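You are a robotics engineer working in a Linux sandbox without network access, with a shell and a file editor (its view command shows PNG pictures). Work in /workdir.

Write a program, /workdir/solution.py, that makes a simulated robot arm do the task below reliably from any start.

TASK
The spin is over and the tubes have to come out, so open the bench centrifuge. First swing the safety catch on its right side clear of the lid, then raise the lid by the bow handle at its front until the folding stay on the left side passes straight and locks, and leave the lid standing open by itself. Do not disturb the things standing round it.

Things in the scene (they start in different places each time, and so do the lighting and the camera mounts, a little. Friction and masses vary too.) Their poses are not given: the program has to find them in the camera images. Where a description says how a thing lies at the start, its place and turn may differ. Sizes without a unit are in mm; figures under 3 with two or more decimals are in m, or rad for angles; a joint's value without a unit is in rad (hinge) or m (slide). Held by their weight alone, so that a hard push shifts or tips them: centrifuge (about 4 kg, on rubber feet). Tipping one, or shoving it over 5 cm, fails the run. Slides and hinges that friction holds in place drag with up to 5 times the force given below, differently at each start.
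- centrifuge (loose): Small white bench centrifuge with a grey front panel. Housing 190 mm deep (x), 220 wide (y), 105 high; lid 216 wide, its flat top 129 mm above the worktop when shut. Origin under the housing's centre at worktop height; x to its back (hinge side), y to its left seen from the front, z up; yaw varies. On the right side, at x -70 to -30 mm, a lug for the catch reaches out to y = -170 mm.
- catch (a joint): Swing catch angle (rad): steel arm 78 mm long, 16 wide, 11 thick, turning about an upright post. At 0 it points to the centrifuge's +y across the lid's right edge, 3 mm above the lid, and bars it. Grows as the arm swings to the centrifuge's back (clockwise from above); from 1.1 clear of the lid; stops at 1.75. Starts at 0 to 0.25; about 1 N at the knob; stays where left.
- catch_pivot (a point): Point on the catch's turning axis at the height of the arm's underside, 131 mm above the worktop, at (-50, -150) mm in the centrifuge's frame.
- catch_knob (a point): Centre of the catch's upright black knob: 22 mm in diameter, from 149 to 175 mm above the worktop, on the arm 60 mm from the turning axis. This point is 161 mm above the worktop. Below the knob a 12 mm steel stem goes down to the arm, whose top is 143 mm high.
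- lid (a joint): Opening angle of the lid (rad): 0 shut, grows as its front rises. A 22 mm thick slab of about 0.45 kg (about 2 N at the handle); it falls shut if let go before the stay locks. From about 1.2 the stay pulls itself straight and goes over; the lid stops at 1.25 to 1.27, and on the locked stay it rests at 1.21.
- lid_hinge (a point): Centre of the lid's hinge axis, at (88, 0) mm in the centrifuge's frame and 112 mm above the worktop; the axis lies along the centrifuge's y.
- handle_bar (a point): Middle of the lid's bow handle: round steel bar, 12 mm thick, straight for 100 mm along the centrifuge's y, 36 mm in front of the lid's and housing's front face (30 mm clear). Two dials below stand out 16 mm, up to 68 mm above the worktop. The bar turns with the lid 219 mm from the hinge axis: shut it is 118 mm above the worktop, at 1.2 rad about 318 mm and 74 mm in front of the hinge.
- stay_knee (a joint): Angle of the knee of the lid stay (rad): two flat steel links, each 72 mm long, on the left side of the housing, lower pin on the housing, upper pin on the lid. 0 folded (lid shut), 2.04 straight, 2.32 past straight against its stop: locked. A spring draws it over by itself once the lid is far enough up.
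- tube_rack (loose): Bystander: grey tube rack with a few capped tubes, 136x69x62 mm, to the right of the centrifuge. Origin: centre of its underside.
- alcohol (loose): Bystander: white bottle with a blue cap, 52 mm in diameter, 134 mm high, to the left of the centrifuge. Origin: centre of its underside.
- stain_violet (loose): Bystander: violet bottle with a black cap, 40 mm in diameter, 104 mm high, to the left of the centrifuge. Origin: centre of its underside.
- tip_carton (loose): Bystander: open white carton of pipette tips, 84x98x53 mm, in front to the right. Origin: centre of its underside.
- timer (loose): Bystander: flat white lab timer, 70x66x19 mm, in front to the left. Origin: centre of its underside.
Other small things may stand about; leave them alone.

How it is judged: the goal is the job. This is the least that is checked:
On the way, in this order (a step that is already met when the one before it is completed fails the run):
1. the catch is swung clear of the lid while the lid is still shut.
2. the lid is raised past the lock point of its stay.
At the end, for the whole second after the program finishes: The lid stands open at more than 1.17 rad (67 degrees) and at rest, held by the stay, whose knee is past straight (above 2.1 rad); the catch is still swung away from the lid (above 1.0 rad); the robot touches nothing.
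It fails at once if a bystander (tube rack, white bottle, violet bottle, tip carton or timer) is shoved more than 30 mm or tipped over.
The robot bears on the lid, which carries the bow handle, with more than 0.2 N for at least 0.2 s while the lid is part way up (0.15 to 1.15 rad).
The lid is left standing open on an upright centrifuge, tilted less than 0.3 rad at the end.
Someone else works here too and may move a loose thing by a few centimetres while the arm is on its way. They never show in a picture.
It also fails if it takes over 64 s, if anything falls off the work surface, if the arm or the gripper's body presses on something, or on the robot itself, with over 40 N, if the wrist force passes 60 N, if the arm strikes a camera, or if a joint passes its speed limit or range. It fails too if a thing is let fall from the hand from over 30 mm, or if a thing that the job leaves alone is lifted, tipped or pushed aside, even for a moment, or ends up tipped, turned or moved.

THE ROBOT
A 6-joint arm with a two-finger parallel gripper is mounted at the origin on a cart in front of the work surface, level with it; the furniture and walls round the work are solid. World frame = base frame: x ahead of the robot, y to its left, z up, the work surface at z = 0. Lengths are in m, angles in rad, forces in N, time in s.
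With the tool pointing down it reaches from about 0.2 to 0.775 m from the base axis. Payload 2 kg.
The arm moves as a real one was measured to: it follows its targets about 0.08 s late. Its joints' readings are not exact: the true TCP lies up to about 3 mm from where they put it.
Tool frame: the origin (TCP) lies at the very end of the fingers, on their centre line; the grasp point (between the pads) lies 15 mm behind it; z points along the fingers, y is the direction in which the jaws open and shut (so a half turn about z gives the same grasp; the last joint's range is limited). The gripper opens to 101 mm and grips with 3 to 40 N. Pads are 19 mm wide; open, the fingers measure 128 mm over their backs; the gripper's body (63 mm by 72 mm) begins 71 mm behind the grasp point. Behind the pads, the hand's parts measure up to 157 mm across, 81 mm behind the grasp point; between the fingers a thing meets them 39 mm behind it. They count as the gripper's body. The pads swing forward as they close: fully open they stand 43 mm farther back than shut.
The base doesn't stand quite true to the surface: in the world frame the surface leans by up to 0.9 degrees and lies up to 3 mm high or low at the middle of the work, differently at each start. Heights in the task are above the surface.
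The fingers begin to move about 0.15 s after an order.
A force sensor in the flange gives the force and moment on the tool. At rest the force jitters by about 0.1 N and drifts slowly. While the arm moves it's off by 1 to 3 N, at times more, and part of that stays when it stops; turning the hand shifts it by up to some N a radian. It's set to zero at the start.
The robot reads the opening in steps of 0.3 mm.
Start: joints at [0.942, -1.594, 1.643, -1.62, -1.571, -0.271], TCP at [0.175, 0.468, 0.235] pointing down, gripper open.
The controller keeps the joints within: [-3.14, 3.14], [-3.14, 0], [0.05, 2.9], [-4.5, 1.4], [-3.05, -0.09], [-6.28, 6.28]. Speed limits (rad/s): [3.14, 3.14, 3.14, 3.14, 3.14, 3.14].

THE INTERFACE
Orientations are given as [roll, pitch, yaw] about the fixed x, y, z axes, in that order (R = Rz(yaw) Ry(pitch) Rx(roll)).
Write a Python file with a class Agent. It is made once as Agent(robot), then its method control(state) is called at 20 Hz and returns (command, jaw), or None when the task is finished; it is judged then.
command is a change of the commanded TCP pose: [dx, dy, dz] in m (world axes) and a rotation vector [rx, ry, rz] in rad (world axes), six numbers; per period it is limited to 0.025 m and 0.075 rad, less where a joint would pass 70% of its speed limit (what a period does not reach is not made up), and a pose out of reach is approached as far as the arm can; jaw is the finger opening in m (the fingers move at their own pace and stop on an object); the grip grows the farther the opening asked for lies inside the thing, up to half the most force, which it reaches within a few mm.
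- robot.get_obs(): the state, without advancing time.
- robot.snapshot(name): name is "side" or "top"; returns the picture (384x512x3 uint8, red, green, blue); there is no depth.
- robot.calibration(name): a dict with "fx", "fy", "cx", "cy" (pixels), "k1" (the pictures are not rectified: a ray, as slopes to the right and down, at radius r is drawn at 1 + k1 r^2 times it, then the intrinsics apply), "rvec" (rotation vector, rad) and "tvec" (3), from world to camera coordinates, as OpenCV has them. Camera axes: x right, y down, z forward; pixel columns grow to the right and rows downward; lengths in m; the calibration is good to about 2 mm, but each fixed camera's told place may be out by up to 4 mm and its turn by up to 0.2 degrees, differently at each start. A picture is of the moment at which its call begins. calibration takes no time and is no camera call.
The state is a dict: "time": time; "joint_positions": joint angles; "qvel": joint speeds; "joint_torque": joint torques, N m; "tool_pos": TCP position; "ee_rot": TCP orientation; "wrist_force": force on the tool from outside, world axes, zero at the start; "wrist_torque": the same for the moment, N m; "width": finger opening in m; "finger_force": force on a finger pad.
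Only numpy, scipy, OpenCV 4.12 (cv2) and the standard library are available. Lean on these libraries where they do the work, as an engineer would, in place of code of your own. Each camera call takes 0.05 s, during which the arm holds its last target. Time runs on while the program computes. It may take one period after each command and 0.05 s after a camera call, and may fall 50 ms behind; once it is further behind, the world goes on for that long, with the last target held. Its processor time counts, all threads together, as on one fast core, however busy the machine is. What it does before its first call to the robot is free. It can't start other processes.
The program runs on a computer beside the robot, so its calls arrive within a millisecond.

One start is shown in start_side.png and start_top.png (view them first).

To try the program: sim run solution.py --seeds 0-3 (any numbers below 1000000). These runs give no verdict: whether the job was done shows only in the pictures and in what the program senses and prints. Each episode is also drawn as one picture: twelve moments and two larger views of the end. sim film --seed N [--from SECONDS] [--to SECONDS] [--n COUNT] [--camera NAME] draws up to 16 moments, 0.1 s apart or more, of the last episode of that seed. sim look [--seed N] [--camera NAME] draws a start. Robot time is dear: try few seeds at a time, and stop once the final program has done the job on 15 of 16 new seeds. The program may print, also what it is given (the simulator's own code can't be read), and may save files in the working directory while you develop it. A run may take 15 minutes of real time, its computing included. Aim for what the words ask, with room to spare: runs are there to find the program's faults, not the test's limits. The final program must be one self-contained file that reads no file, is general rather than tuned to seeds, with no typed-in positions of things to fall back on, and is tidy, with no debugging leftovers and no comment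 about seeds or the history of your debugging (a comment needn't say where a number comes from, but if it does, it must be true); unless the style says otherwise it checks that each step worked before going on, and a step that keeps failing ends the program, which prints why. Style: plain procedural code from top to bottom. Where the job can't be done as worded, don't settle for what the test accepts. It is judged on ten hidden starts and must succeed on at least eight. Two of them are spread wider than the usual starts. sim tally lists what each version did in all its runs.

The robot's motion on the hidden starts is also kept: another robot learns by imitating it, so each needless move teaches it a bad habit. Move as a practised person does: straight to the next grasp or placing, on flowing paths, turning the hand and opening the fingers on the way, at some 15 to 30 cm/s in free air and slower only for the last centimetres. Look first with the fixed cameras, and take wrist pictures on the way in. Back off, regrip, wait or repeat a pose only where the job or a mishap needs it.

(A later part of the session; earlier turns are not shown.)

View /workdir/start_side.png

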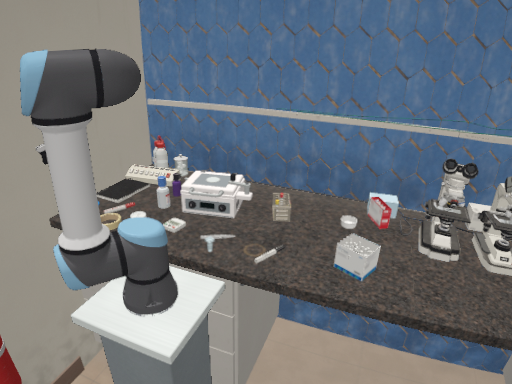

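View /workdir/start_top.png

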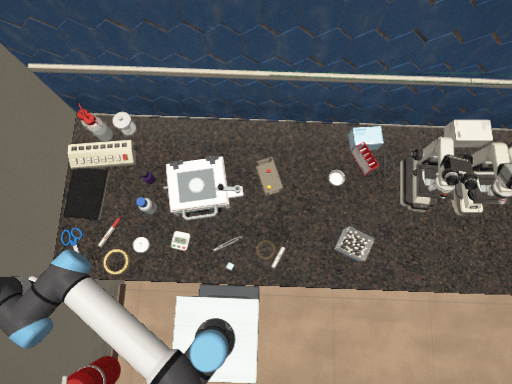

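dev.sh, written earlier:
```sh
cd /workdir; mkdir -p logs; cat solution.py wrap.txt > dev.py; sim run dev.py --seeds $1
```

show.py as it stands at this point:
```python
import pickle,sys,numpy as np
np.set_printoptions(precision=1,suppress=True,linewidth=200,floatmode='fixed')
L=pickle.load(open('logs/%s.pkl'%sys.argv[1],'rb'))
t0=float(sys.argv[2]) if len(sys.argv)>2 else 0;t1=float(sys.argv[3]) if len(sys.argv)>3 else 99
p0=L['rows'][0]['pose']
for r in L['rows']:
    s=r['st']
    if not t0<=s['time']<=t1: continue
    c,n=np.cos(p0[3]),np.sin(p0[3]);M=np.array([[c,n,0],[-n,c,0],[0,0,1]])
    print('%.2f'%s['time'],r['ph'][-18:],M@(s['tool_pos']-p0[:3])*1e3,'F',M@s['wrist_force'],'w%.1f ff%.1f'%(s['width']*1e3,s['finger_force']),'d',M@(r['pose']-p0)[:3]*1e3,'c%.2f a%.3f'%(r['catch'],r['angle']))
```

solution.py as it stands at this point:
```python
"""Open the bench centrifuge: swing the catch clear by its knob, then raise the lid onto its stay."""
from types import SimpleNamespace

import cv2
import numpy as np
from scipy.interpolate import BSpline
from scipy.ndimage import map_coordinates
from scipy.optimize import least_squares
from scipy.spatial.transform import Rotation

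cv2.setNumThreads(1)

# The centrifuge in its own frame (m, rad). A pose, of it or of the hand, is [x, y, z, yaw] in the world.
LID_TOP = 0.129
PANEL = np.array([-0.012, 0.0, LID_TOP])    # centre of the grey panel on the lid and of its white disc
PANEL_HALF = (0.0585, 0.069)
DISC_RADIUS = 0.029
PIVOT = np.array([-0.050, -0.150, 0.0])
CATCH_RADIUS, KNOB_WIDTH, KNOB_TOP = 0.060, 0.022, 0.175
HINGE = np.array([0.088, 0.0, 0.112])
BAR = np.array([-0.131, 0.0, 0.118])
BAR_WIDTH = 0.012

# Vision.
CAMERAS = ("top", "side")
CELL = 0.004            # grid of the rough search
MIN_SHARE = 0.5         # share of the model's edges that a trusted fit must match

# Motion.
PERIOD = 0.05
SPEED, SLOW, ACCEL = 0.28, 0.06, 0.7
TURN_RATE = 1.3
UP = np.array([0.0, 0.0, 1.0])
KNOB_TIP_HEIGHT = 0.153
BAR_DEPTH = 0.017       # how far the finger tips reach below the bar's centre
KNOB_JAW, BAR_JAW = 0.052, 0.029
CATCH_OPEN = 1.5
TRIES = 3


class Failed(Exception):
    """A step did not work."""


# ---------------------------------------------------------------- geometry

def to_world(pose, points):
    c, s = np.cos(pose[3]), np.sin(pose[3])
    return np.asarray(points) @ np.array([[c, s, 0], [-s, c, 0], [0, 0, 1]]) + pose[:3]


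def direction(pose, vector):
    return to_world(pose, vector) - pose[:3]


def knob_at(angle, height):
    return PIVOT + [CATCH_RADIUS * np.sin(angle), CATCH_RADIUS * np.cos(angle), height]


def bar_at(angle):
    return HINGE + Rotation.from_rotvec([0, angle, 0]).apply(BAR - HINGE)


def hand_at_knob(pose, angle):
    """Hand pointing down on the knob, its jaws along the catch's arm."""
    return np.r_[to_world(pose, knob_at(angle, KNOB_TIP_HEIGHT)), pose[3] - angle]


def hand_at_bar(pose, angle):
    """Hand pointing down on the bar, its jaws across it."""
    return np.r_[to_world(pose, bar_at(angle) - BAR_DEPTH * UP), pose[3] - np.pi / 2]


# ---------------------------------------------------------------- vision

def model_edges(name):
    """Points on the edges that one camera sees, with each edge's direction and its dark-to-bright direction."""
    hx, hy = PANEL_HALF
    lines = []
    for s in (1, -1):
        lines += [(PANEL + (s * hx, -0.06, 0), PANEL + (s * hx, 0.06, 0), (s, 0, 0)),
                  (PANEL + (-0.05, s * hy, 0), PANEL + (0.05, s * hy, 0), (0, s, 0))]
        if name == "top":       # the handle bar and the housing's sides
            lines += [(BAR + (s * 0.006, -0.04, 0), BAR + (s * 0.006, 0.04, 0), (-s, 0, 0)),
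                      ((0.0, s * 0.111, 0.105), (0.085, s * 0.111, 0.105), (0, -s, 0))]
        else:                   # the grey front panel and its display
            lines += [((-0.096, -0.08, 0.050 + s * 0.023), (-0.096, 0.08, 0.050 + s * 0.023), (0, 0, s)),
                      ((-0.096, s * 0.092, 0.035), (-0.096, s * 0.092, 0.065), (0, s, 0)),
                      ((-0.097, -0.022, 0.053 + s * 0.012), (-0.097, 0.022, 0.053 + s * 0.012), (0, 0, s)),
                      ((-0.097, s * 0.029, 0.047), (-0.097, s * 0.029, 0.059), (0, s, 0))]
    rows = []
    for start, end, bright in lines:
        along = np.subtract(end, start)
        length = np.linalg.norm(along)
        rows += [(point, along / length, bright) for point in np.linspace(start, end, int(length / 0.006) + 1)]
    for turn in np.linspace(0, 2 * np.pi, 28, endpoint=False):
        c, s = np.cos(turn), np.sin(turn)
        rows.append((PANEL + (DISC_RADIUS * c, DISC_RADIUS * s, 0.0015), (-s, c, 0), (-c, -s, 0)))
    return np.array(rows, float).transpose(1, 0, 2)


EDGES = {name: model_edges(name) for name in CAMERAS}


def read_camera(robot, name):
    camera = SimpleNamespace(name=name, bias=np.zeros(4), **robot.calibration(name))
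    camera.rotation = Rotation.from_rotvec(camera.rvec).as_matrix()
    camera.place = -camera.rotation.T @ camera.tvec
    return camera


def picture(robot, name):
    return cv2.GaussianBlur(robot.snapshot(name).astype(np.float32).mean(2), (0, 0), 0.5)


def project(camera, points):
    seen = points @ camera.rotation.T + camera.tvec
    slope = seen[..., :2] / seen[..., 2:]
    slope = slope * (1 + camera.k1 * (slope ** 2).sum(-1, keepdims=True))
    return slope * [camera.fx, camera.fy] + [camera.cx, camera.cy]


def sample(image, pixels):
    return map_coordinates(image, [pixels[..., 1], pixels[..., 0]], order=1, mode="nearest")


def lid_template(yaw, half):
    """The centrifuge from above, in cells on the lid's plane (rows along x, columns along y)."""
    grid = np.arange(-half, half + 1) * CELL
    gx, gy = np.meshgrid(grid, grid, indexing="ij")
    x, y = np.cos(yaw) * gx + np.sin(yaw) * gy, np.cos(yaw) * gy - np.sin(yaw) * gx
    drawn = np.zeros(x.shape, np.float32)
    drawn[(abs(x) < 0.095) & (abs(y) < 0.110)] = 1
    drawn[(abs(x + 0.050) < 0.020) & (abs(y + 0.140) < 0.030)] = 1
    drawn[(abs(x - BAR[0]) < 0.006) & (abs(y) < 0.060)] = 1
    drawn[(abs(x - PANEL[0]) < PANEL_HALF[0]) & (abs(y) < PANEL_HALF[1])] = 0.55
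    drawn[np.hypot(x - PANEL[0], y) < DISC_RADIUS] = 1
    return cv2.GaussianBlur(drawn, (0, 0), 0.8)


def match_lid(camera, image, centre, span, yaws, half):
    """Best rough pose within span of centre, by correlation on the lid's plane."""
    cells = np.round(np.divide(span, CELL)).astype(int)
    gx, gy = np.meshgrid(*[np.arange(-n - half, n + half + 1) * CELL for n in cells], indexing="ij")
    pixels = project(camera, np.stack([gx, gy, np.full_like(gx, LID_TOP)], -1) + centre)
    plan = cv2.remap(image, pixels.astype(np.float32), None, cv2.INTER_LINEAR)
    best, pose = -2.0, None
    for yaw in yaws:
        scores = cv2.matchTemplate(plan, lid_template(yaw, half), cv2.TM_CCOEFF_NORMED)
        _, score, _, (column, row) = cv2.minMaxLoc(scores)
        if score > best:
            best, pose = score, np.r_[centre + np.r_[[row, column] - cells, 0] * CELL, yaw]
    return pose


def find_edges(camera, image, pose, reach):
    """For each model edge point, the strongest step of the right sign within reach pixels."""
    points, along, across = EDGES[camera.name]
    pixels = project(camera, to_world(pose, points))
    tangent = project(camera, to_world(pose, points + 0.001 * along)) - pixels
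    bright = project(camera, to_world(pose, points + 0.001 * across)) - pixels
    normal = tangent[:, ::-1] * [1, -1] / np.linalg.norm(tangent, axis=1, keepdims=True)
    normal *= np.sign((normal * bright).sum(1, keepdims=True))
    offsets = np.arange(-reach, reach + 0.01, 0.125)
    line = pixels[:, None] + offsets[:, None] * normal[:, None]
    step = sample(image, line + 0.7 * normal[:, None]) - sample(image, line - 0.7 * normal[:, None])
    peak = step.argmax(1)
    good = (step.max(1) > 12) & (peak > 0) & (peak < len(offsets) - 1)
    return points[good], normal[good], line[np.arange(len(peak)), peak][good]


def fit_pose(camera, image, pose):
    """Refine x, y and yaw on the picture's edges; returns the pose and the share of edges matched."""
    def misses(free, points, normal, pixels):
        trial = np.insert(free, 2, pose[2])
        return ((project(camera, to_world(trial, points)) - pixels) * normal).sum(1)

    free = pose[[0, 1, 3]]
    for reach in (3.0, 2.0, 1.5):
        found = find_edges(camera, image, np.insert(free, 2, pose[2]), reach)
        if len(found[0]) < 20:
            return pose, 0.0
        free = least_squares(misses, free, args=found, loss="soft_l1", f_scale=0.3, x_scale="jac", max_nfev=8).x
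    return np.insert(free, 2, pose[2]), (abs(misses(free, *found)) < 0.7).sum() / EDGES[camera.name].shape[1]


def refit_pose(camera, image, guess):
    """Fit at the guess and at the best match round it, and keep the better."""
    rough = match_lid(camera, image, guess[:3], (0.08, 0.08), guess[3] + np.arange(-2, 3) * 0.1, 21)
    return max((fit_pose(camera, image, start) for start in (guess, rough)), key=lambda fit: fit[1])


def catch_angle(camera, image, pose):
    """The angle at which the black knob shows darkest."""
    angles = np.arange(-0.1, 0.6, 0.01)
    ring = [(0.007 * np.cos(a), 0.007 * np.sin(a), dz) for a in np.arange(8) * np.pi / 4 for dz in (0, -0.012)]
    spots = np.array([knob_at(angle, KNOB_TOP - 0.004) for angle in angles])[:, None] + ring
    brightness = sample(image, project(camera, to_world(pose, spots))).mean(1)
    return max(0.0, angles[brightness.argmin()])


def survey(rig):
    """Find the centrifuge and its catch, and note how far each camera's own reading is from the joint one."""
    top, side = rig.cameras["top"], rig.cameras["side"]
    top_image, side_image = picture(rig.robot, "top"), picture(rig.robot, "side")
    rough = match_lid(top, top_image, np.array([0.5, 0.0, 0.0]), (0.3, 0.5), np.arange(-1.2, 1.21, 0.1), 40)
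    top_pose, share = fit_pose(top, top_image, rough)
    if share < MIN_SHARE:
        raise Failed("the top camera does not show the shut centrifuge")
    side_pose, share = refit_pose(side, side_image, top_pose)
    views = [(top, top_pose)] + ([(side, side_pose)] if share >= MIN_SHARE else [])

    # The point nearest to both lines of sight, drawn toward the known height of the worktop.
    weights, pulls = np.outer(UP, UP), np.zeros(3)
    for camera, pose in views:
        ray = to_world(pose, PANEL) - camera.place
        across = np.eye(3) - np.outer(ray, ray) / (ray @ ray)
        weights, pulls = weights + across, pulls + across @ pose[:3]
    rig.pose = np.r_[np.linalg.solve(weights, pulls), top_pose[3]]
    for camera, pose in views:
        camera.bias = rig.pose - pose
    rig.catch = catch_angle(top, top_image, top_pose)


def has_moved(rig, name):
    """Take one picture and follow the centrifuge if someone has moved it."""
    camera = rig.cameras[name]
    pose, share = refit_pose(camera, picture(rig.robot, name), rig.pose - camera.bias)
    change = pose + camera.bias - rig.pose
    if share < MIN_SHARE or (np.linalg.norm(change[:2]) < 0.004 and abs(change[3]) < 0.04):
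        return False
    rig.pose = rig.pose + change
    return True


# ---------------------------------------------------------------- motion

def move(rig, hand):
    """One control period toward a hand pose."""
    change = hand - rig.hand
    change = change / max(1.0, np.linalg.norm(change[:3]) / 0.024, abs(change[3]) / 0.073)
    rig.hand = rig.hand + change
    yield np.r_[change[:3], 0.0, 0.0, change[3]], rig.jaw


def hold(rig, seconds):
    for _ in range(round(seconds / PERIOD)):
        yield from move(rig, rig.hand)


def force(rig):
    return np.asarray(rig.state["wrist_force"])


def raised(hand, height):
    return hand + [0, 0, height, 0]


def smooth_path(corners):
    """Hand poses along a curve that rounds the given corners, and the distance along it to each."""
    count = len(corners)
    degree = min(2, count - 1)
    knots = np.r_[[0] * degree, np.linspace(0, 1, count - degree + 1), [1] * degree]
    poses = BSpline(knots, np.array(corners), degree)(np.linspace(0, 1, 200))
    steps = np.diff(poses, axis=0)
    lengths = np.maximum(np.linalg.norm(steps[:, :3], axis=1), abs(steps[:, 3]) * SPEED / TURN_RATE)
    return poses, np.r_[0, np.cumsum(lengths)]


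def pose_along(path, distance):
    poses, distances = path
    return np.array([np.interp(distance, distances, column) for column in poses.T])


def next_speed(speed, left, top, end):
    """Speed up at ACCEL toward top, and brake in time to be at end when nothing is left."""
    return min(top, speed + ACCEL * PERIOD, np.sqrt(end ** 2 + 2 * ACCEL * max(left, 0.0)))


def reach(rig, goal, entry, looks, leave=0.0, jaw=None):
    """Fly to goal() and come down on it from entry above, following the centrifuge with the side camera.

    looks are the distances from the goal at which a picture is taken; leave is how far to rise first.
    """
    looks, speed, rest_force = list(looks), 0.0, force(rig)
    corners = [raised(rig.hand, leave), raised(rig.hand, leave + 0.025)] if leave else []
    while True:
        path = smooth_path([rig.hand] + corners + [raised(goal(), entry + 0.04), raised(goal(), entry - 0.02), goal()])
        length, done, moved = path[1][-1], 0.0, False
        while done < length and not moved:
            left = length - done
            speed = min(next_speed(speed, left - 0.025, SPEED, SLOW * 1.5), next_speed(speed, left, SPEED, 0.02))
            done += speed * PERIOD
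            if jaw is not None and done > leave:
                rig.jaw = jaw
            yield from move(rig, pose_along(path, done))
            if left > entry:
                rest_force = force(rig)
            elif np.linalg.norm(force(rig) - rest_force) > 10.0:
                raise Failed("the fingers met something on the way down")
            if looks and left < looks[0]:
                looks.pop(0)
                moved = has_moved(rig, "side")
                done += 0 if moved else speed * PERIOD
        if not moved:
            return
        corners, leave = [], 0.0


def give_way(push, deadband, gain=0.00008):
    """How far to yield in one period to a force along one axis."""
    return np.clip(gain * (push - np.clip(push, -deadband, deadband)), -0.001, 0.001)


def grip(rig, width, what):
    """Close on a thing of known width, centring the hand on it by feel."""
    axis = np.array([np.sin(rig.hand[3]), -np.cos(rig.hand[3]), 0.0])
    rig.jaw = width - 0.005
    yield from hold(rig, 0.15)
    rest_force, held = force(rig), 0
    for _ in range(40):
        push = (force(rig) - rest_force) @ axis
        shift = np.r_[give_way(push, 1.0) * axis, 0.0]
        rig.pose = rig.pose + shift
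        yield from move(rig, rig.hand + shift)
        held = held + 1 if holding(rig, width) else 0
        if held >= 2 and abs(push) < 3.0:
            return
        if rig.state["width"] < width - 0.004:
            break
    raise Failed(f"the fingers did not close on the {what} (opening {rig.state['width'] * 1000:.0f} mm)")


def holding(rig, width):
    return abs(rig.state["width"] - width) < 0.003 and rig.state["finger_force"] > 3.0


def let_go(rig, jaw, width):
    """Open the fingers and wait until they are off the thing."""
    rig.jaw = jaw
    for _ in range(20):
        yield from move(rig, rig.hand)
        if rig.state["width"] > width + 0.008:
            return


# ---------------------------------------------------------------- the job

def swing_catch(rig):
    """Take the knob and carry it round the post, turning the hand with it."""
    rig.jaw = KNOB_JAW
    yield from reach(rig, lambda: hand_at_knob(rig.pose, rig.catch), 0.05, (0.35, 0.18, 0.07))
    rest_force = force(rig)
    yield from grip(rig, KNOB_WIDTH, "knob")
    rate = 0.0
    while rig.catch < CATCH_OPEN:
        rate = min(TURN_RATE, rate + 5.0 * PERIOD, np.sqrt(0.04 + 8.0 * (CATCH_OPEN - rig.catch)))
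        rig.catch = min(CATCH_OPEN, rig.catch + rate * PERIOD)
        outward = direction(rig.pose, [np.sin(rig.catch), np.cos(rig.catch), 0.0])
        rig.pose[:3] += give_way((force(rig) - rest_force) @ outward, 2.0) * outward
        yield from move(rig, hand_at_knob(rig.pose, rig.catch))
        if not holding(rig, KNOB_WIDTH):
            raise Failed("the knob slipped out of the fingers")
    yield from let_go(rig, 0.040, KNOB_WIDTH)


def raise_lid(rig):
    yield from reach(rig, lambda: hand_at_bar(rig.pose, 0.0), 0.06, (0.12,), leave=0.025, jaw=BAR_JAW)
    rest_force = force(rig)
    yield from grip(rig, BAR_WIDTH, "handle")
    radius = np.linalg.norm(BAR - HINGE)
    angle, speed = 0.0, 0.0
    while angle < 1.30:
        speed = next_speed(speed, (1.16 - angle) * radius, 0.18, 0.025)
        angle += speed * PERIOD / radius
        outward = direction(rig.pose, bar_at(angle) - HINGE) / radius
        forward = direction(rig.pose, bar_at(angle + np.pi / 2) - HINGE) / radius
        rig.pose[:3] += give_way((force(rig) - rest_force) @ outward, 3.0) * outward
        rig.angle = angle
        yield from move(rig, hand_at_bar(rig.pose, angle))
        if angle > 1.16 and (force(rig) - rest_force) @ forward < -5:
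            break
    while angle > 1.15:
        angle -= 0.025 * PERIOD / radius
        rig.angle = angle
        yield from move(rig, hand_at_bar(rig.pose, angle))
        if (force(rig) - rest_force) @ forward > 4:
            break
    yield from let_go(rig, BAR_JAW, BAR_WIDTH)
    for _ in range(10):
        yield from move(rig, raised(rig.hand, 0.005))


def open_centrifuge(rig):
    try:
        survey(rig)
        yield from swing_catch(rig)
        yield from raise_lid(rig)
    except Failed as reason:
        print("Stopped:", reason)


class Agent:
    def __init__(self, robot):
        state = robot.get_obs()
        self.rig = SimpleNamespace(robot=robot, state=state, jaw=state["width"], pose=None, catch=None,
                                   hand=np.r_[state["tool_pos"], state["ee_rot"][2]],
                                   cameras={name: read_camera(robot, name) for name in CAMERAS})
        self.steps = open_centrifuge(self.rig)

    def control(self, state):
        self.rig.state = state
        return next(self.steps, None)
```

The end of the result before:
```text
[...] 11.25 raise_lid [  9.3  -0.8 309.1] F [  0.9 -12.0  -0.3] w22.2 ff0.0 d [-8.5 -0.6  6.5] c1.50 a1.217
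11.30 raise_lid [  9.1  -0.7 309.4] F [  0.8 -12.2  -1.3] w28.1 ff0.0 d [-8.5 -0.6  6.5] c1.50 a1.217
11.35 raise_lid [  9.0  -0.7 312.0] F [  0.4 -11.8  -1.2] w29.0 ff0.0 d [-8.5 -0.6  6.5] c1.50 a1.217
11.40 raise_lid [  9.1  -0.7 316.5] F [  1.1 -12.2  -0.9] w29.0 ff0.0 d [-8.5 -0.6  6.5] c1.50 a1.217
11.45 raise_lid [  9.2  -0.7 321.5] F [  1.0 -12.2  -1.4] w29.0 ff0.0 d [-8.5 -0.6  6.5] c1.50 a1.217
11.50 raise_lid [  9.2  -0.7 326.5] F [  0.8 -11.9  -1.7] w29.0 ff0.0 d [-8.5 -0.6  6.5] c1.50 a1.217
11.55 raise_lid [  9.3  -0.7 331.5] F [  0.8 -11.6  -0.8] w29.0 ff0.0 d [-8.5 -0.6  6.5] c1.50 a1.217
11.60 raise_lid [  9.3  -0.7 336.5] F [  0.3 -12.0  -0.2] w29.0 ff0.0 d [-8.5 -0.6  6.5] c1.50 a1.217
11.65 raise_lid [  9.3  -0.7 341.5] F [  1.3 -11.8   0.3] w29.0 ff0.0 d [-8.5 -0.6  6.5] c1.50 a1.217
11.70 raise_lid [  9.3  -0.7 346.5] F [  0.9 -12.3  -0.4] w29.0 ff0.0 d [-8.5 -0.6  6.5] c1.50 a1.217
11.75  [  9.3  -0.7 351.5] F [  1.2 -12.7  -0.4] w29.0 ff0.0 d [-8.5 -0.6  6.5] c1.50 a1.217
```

```bash
cd /workdir; cat > edit.py <<'E'
s=open('solution.py').read()
s=s.replace("from scipy.interpolate import BSpline","from scipy.interpolate import BPoly")
a=s.index("# Motion.");b=s.index("class Failed")
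s=s[:a]+'''# Motion.
PERIOD = 0.05
SPEED, ACCEL, TURN_RATE = 0.27, 0.8, 1.3
LIFT_SPEED, ENTRY_SPEED, FEEL_SPEED = 0.18, 0.07, 0.025
CLOSING_SPEED = 0.03
ENTRY = 0.035           # the last stretch down onto a grasp is straight and slow
UP = np.array([0.0, 0.0, 1.0])
KNOB_TIP_HEIGHT = 0.153
BAR_DEPTH = 0.019       # how far the finger tips reach below the bar's centre
KNOB_JAW, BAR_JAW = 0.048, 0.029
CATCH_CLEAR, CATCH_OPEN = 1.3, 1.5
LID_SLOW, LID_LIMIT = 1.15, 1.34    # the lid's stop is felt for between these angles
TRIES = 3


'''+s[b:]
s=s.replace('''    """Hand pointing down on the bar, its jaws across it."""
    return np.r_[to_world(pose, bar_at(angle) - BAR_DEPTH * UP), pose[3] - np.pi / 2]''',
'''    """Hand pointing down on the bar, its jaws across it; the bar rolls toward the tips as the lid rises."""
    depth = BAR_DEPTH - angle * BAR_WIDTH / 2
    return np.r_[to_world(pose, bar_at(angle) - depth * UP), pose[3] - np.pi / 2]''')
s=s.replace("name=name, bias=np.zeros(4), ","name=name, ")
a=s.index("def catch_angle")
s=s[:a]+'''def catch_angle(camera, image, pose, near):
    """The angle, round near, at which the knob shows darkest and the steel arm brightest."""
    angles = near + np.arange(-0.5, 0.5, 0.01)
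    ring = [(0.007 * np.cos(a), 0.007 * np.sin(a), dz) for a in np.arange(8) * np.pi / 4 for dz in (0, -0.012)]
    knob = np.array([knob_at(angle, KNOB_TOP - 0.004) for angle in angles])[:, None] + ring
    arm = np.array([np.linspace(PIVOT + CATCH_TOP * UP, knob_at(angle, CATCH_TOP), 11)[4:7] for angle in angles])
    knob, arm = (sample(image, project(camera, to_world(pose, points))).mean(1) for points in (knob, arm))
    return max(0.0, angles[(knob - 0.3 * arm).argmin()])


def survey(rig):
    """Find the centrifuge and its catch with both cameras."""
    top_image, side_image = picture(rig.robot, "top"), picture(rig.robot, "side")
    rough = match_lid(rig.top, top_image, np.array([0.5, 0.0, 0.0]), (0.3, 0.5), np.arange(-1.2, 1.21, 0.1), 40)
    top_pose, share = fit_pose(rig.top, top_image, rough)
    if share < MIN_SHARE:
        raise Failed("the top camera does not show the shut centrifuge")
    rig.catch = catch_angle(rig.top, top_image, top_pose, rig.catch)
    side_pose, share = refit_pose(rig.side, side_image, top_pose)
    rig.side_pose = side_pose if share >= MIN_SHARE else top_pose

    # The point nearest to both lines of sight, drawn toward the known height of the worktop.
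    weights, pulls = np.outer(UP, UP), np.zeros(3)
    for camera, pose in ((rig.top, top_pose), (rig.side, rig.side_pose)):
        ray = to_world(pose, PANEL) - camera.place
        across = np.eye(3) - np.outer(ray, ray) / (ray @ ray)
        weights, pulls = weights + across, pulls + across @ pose[:3]
    rig.pose = np.r_[np.linalg.solve(weights, pulls), top_pose[3]]


def has_moved(rig):
    """Take a side picture and follow the centrifuge if someone has moved it since the last one."""
    pose, share = refit_pose(rig.side, picture(rig.robot, "side"), rig.side_pose)
    change = pose - rig.side_pose
    if share < MIN_SHARE or (np.linalg.norm(change[:2]) < 0.004 and abs(change[3]) < 0.04):
        return False
    rig.pose, rig.side_pose = rig.pose + change, pose
    return True


def lid_looks_shut(rig):
    """Whether the side camera sees the edges of the lid's panel where they lie when it is shut."""
    points, _, _ = find_edges(rig.side, picture(rig.robot, "side"), rig.side_pose, 1.0)
    return (points[:, 2] >= LID_TOP).sum() > 0.6 * (EDGES["side"][0][:, 2] >= LID_TOP).sum()


# ---------------------------------------------------------------- force

def hand_turn(rig):
    return np.exp(1j * (rig.state["ee_rot"][2] - rig.home[3]))


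def zero_force(rig):
    """Zero the force with the hand still and free, and estimate the part of the offset that turns with the hand."""
    rig.zero, rig.zero_turn = np.array(rig.state["wrist_force"]), hand_turn(rig)
    swept = rig.zero_turn - 1
    rig.turning_offset = complex(*rig.zero[:2]) * np.conj(swept) / (abs(swept) ** 2 + 0.05)


def force(rig):
    turned = rig.turning_offset * (hand_turn(rig) - rig.zero_turn)
    return rig.state["wrist_force"] - rig.zero - [turned.real, turned.imag, 0.0]


def give_way(rig, axis, deadband):
    """Shift the centrifuge's believed place along an axis so as to ease the force along it."""
    push = force(rig) @ axis
    shift = np.clip(0.00006 * (push - np.clip(push, -deadband, deadband)), -0.0012, 0.0012)
    rig.pose[:3] += shift * axis


# ---------------------------------------------------------------- motion

def move(rig, hand):
    """One control period toward a hand pose."""
    change = hand - rig.hand
    change = change / max(1.0, np.linalg.norm(change[:3]) / 0.024, abs(change[3]) / 0.073)
    rig.hand = rig.hand + change
    yield np.r_[change[:3], 0.0, 0.0, change[3]], rig.jaw


def raised(hand, height):
    return hand + [0, 0, height, 0]


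def schedule(poses, start_speed=0.0, slow_stretch=0.0):
    """Times along a path, within the limits of speed, acceleration and turning; also the distance left and speed."""
    steps = np.diff(poses, axis=0)
    lengths = np.maximum(np.linalg.norm(steps[:, :3], axis=1), abs(steps[:, 3]) * SPEED / TURN_RATE) + 1e-9
    left = lengths.sum() - np.r_[0, np.cumsum(lengths)]
    bend = np.linalg.norm(np.diff(steps[:, :3] / lengths[:, None], axis=0), axis=1) / lengths[1:]
    limits = np.r_[start_speed, np.minimum(SPEED, np.sqrt(ACCEL / (bend + 1e-6))), 0.0]
    limits[left < slow_stretch] = np.minimum(limits[left < slow_stretch], ENTRY_SPEED)
    speeds = np.sqrt((limits ** 2 + 2 * ACCEL * abs(left[:, None] - left)).min(1))
    return np.r_[0, np.cumsum(2 * lengths / (speeds[1:] + speeds[:-1]))], left


def pose_at(poses, times, time):
    return np.array([np.interp(time, times, column) for column in poses.T])


def curve(*controls):
    return BPoly(np.array(controls)[:, None], [0, 1])(np.linspace(0, 1, 120))


def glide(rig, *controls):
    """Follow the Bezier curve from the hand's pose through the given control poses."""
    poses = curve(rig.hand, *controls)
    times, _ = schedule(poses)
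    for time in np.arange(PERIOD, times[-1] + PERIOD, PERIOD):
        yield from move(rig, pose_at(poses, times, time))


def reach(rig, goal, lead, jaw, looks):
    """Set off along lead and arc down onto goal(), following the centrifuge if it is moved meanwhile.

    A side picture is taken at each of the distances from the goal in looks.
    """
    looks, speed, origin, free_z = list(looks), 0.0, rig.hand, rig.state["wrist_force"][2]
    while True:
        entry = raised(goal(), ENTRY)
        arch = max(rig.hand[2] - entry[2], min(0.09, 0.35 * np.linalg.norm((entry - rig.hand)[:2])))
        poses = np.vstack([curve(rig.hand, rig.hand + lead, raised(entry, arch), entry),
                           np.linspace(entry, goal(), 20)[1:]])
        times, left = schedule(poses, speed, ENTRY)
        time, moved = 0.0, False
        while not moved:
            if time >= times[-1]:
                return
            time += PERIOD
            if np.linalg.norm((rig.hand - origin)[:3]) > 0.04:
                rig.jaw = jaw
            yield from move(rig, pose_at(poses, times, time))
            distance = np.interp(time, times, left)
            if distance < ENTRY and rig.state["wrist_force"][2] - free_z > 7.0:
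                raise Failed("the fingers met something on the way down")
            if looks and distance < looks[0]:
                looks.pop(0)
                moved = has_moved(rig)
                time += PERIOD
        velocity = (rig.hand - pose_at(poses, times, time - 2 * PERIOD)) / PERIOD * [1, 1, 0, 1]
        lead, speed = 0.15 * velocity, np.linalg.norm(velocity[:3])


def holding(rig, width):
    return abs(rig.state["width"] - width) < 0.003 and rig.state["finger_force"] > 3.0


def grip(rig, goal, width, slack, what):
    """Close on a thing of known width, gently over the last slack, centring the hand on it by feel."""
    across = np.array([np.sin(rig.hand[3]), -np.cos(rig.hand[3]), 0.0])
    closed = width - 0.003
    rig.jaw = width + slack
    for period in range(60):
        if period <= 3:     # the hand settles while the fingers have yet to start
            zero_force(rig)
        give_way(rig, across, 0.7)
        give_way(rig, UP, 2.0)
        push = abs(force(rig) @ across)
        if push < 5.0:
            rig.jaw = max(closed, rig.jaw - CLOSING_SPEED * PERIOD)
        yield from move(rig, goal())
        if rig.jaw == closed and holding(rig, width) and push < 3.0:
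            return
        if rig.state["width"] < closed + 0.0005 and rig.state["finger_force"] < 1.0:
            break
    raise Failed(f"the fingers did not close on the {what} (opening {rig.state['width'] * 1000:.0f} mm)")


def let_go(rig, jaw, width):
    """Open the fingers and wait until they are off the thing."""
    rig.jaw = jaw
    for _ in range(20):
        yield from move(rig, rig.hand)
        if rig.state["width"] > width + 0.003:
            return
    raise Failed("the fingers did not open")


def ramp(speed, left, top, end, accel):
    """The next period's speed: rising toward top, and braking in time to be at end when nothing is left."""
    return min(top, speed + accel * PERIOD, np.sqrt(end ** 2 + 2 * accel * max(left, 0.0)))


def turn_lid(rig, step):
    """One period along the bar's arc; returns the force with which the lid resists opening."""
    rig.lid += step / BAR_RADIUS
    give_way(rig, direction(rig.pose, bar_at(rig.lid) - HINGE) / BAR_RADIUS, 2.5)
    yield from move(rig, hand_at_bar(rig.pose, rig.lid))
    if not holding(rig, BAR_WIDTH):
        raise Failed("the handle slipped out of the fingers")
    return -force(rig) @ direction(rig.pose, bar_at(rig.lid + np.pi / 2) - HINGE) / BAR_RADIUS


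def swing_lid(rig, angle):
    """Carry the lid to an angle, arriving slowly."""
    sense, speed = np.sign(angle - rig.lid), 0.0
    while sense * (angle - rig.lid) > 0:
        speed = ramp(speed, (abs(angle - rig.lid) * BAR_RADIUS) - speed * PERIOD, LIFT_SPEED, FEEL_SPEED, 0.5)
        load = yield from turn_lid(rig, sense * speed * PERIOD)
        if abs(load) > 15.0:
            raise Failed("the lid is blocked")


# ---------------------------------------------------------------- the job

def swing_catch(rig):
    """Take the knob and carry it round the post, turning the hand with it."""
    def goal():
        return hand_at_knob(rig.pose, rig.catch)

    yield from reach(rig, goal, 0.45 * (goal() - rig.hand) * [1, 1, 0, 1], KNOB_JAW, (0.35, 0.18, 0.06))
    yield from grip(rig, goal, KNOB_WIDTH, 0.015, "knob")
    rate = 0.0
    while rig.catch < CATCH_OPEN:
        rate = ramp(rate, CATCH_OPEN - rig.catch, TURN_RATE, 0.2, 4.5)
        rig.catch = min(CATCH_OPEN, rig.catch + rate * PERIOD)
        give_way(rig, direction(rig.pose, [np.sin(rig.catch), np.cos(rig.catch), 0.0]), 1.2)
        yield from move(rig, goal())
        if not holding(rig, KNOB_WIDTH):
            raise Failed("the knob slipped out of the fingers")
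    yield from let_go(rig, KNOB_JAW, KNOB_WIDTH)


def lock_stay(rig, firmness):
    """Ease the lid up to its stop and back down; returns whether the stay takes its weight."""
    loads = []
    while rig.lid < LID_LIMIT:
        loads.append((yield from turn_lid(rig, FEEL_SPEED * PERIOD)))
        if len(loads) > 5 and loads[-1] > np.median(loads) + firmness:
            break
    while rig.lid > LID_SLOW - 0.03:
        load = yield from turn_lid(rig, -FEEL_SPEED * PERIOD)
        if load < np.median(loads) - 3.5:
            return True
    return False


def raise_lid(rig):
    """Take the handle, raise the lid onto its stay, let go and see that it stands."""
    def goal():
        return hand_at_bar(rig.pose, 0.0)

    # Setting off across the jaws lets the knob pass out from between the fingers.
    yield from reach(rig, goal, np.r_[direction(rig.pose, [0.0, 0.075, 0.035]), 0.0], BAR_JAW, (0.07,))
    yield from grip(rig, goal, BAR_WIDTH, 0.009, "handle")
    rig.lid = 0.0
    yield from swing_lid(rig, LID_SLOW)
    for firmness in (2.5, 4.0, 5.5):
        if (yield from lock_stay(rig, firmness)):
            break
    else:
        yield from swing_lid(rig, 0.0)
        raise Failed("the stay did not lock")
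    yield from let_go(rig, BAR_JAW, BAR_WIDTH)
    yield from glide(rig, raised(rig.hand, 0.04), rig.hand + np.r_[direction(rig.pose, [-0.03, 0.0, 0.06]), 0.0])
    if lid_looks_shut(rig):
        raise Failed("the lid fell shut")


def back_off(rig):
    """Free the hand after a mishap and take it out of the cameras' view."""
    rig.hand = np.r_[rig.state["tool_pos"], rig.hand[3]]
    ...


def open_centrifuge(rig):
    for attempt in range(1, TRIES + 1):
        try:
            survey(rig)
            if rig.catch < CATCH_CLEAR:
                yield from swing_catch(rig)
            yield from raise_lid(rig)
            return
        except Failed as reason:
            print(f"Try {attempt} of {TRIES} failed: {reason}.")
        yield from back_off(rig)
    print("Giving up: the centrifuge was not opened.")


class Agent:
    def __init__(self, robot):
        state = robot.get_obs()
        hand = np.r_[state["tool_pos"], state["ee_rot"][2]]
        self.rig = SimpleNamespace(
            robot=robot, state=state, top=read_camera(robot, "top"), side=read_camera(robot, "side"),
            home=hand, hand=hand, jaw=state["width"],               # what has been commanded
            pose=None, side_pose=None, catch=0.0, lid=0.0,          # what is believed of the centrifuge
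            zero=np.zeros(3), zero_turn=1.0, turning_offset=0.0)    # the force sensor's offset
        self.steps = open_centrifuge(self.rig)

    def control(self, state):
        self.rig.state = state
        return next(self.steps, None)
'''
s=s.replace('''    rig.hand = np.r_[rig.state["tool_pos"], rig.hand[3]]
    ...
''','''    if np.allclose(rig.hand, rig.home, atol=0.01):
        return
    rig.jaw = max(rig.jaw, rig.state["width"] + 0.012 * (rig.state["finger_force"] > 0.5), BAR_JAW)
    eased = np.r_[rig.state["tool_pos"] + 0.002 * UP, rig.hand[3]]
    for _ in range(6):
        yield from move(rig, eased)
    clear = raised(rig.hand, 0.05)
    yield from glide(rig, clear)
    height = max(clear[2] + 0.05, rig.home[2])
    yield from glide(rig, raised(clear, height - clear[2]), raised(rig.home, height - rig.home[2]), rig.home)
''')
s=s.replace("CATCH_RADIUS, KNOB_WIDTH, KNOB_TOP = 0.060, 0.022, 0.175","CATCH_RADIUS, CATCH_TOP = 0.060, 0.143\nKNOB_WIDTH, KNOB_TOP = 0.022, 0.175")
s=s.replace("BAR_WIDTH = 0.012\n","BAR_WIDTH, BAR_RADIUS = 0.012, np.linalg.norm(BAR - HINGE)\n")
s=s.replace("; also the distance left and speed.","; also the distances left.")
open('solution.py','w').write(s)
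w=open('wrap.txt').read()
w=w.replace("has_moved(rig,name)","has_moved(rig)").replace("_hm(rig,name)","_hm(rig)").replace("getattr(r,'angle',0)","r.lid")
w=w.replace("            for n in CAMERAS: r.robot","""            R=s.log['rows']; pk={}
            for x in R: pk[x['ph']]=max(pk.get(x['ph'],0),round(x['f'],1))
            print({k.split('/')[0][-3:]+'.'+k.split('/')[1]:v for k,v in pk.items() if '/' in k and 'reach' not in k},'lidmax %.3f end %.3f'%(max(x['angle'] for x in R),r.lid))
            for n in CAMERAS: r.robot""").replace("dict(st=st,","dict(st=st,F=force(r),f=float(np.linalg.norm(force(r))),")
open('wrap.txt','w').write(w)
E
python3 edit.py; sed -i "s/M@s\['wrist_force'\]/M@r['F']/" show.py; bash dev.sh 1-4
```

```text
seed 1: ran (13.95 s)
  peaks (forces smoothed over 0.04 s; joint_speed as a share of its limit): {'wrist_N': 6.39, 'joint_speed': 0.42}
  printed:
    log 7410 T 12.5 pose [ 0.629 -0.014 -0.001  0.214] catch 0.04 drift [ 0.0013 -0.0011 -0.0012  0.    ]
    {'tch.grip': 5.5, 'tch.let_go': 3.0, 'lid.grip': 2.1, 'lid.swing_lid': 7.0, 'lid.lock_stay': 4.8, 'lid.let_go': 6.3, 'lid.glide': 3.3} lidmax 1.262 end 1.193
seed 2: ran (13.9 s)
  peaks (forces smoothed over 0.04 s; joint_speed as a share of its limit): {'wrist_N': 14.94, 'joint_speed': 0.4}
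  printed:
    log 6118 T 12.45 pose [ 0.595 -0.02   0.001 -0.166] catch 0.11 drift [-0.0049 -0.0073  0.0023  0.    ]
    {'tch.grip': 13.2, 'tch.let_go': 4.0, 'lid.grip': 0.4, 'lid.swing_lid': 11.7, 'lid.lock_stay': 11.2, 'lid.let_go': 11.0, 'lid.glide': 2.6} lidmax 1.256 end 1.193
seed 3: ran (14.15 s)
  peaks (forces smoothed over 0.04 s; joint_speed as a share of its limit): {'wrist_N': 12.39, 'joint_speed': 0.42}
  printed:
    log 7837 T 12.7 pose [ 0.625  0.007 -0.     0.385] catch 0.0 drift [-0.0032 -0.0001  0.0036  0.    ]
    {'tch.grip': 10.8, 'tch.let_go': 7.6, 'lid.grip': 5.6, 'lid.swing_lid': 8.0, 'lid.lock_stay': 7.1, 'lid.let_go': 5.4, 'lid.glide': 2.2} lidmax 1.268 end 1.193
seed 4: ran (13.65 s)
  peaks (forces smoothed over 0.04 s; joint_speed as a share of its limit): {'wrist_N': 7.25, 'joint_speed': 0.4}
  printed:
    log 8512 T 12.2 pose [ 0.596  0.018  0.    -0.133] catch 0.13 drift [ 0.0015 -0.001  -0.0004  0.    ]
    {'tch.grip': 7.0, 'tch.let_go': 4.0, 'lid.grip': 2.7, 'lid.swing_lid': 6.0, 'lid.lock_stay': 6.9, 'lid.let_go': 6.5, 'lid.glide': 2.7} lidmax 1.268 end 1.193
seed 1 drawn, picture: /workdir/pics/film_9_1.png
seed 2 drawn, picture: /workdir/pics/film_9_2.png
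seed 3 drawn, picture: /workdir/pics/film_9_3.png
seed 4 drawn, picture: /workdir/pics/film_9_4.png
4 run
```

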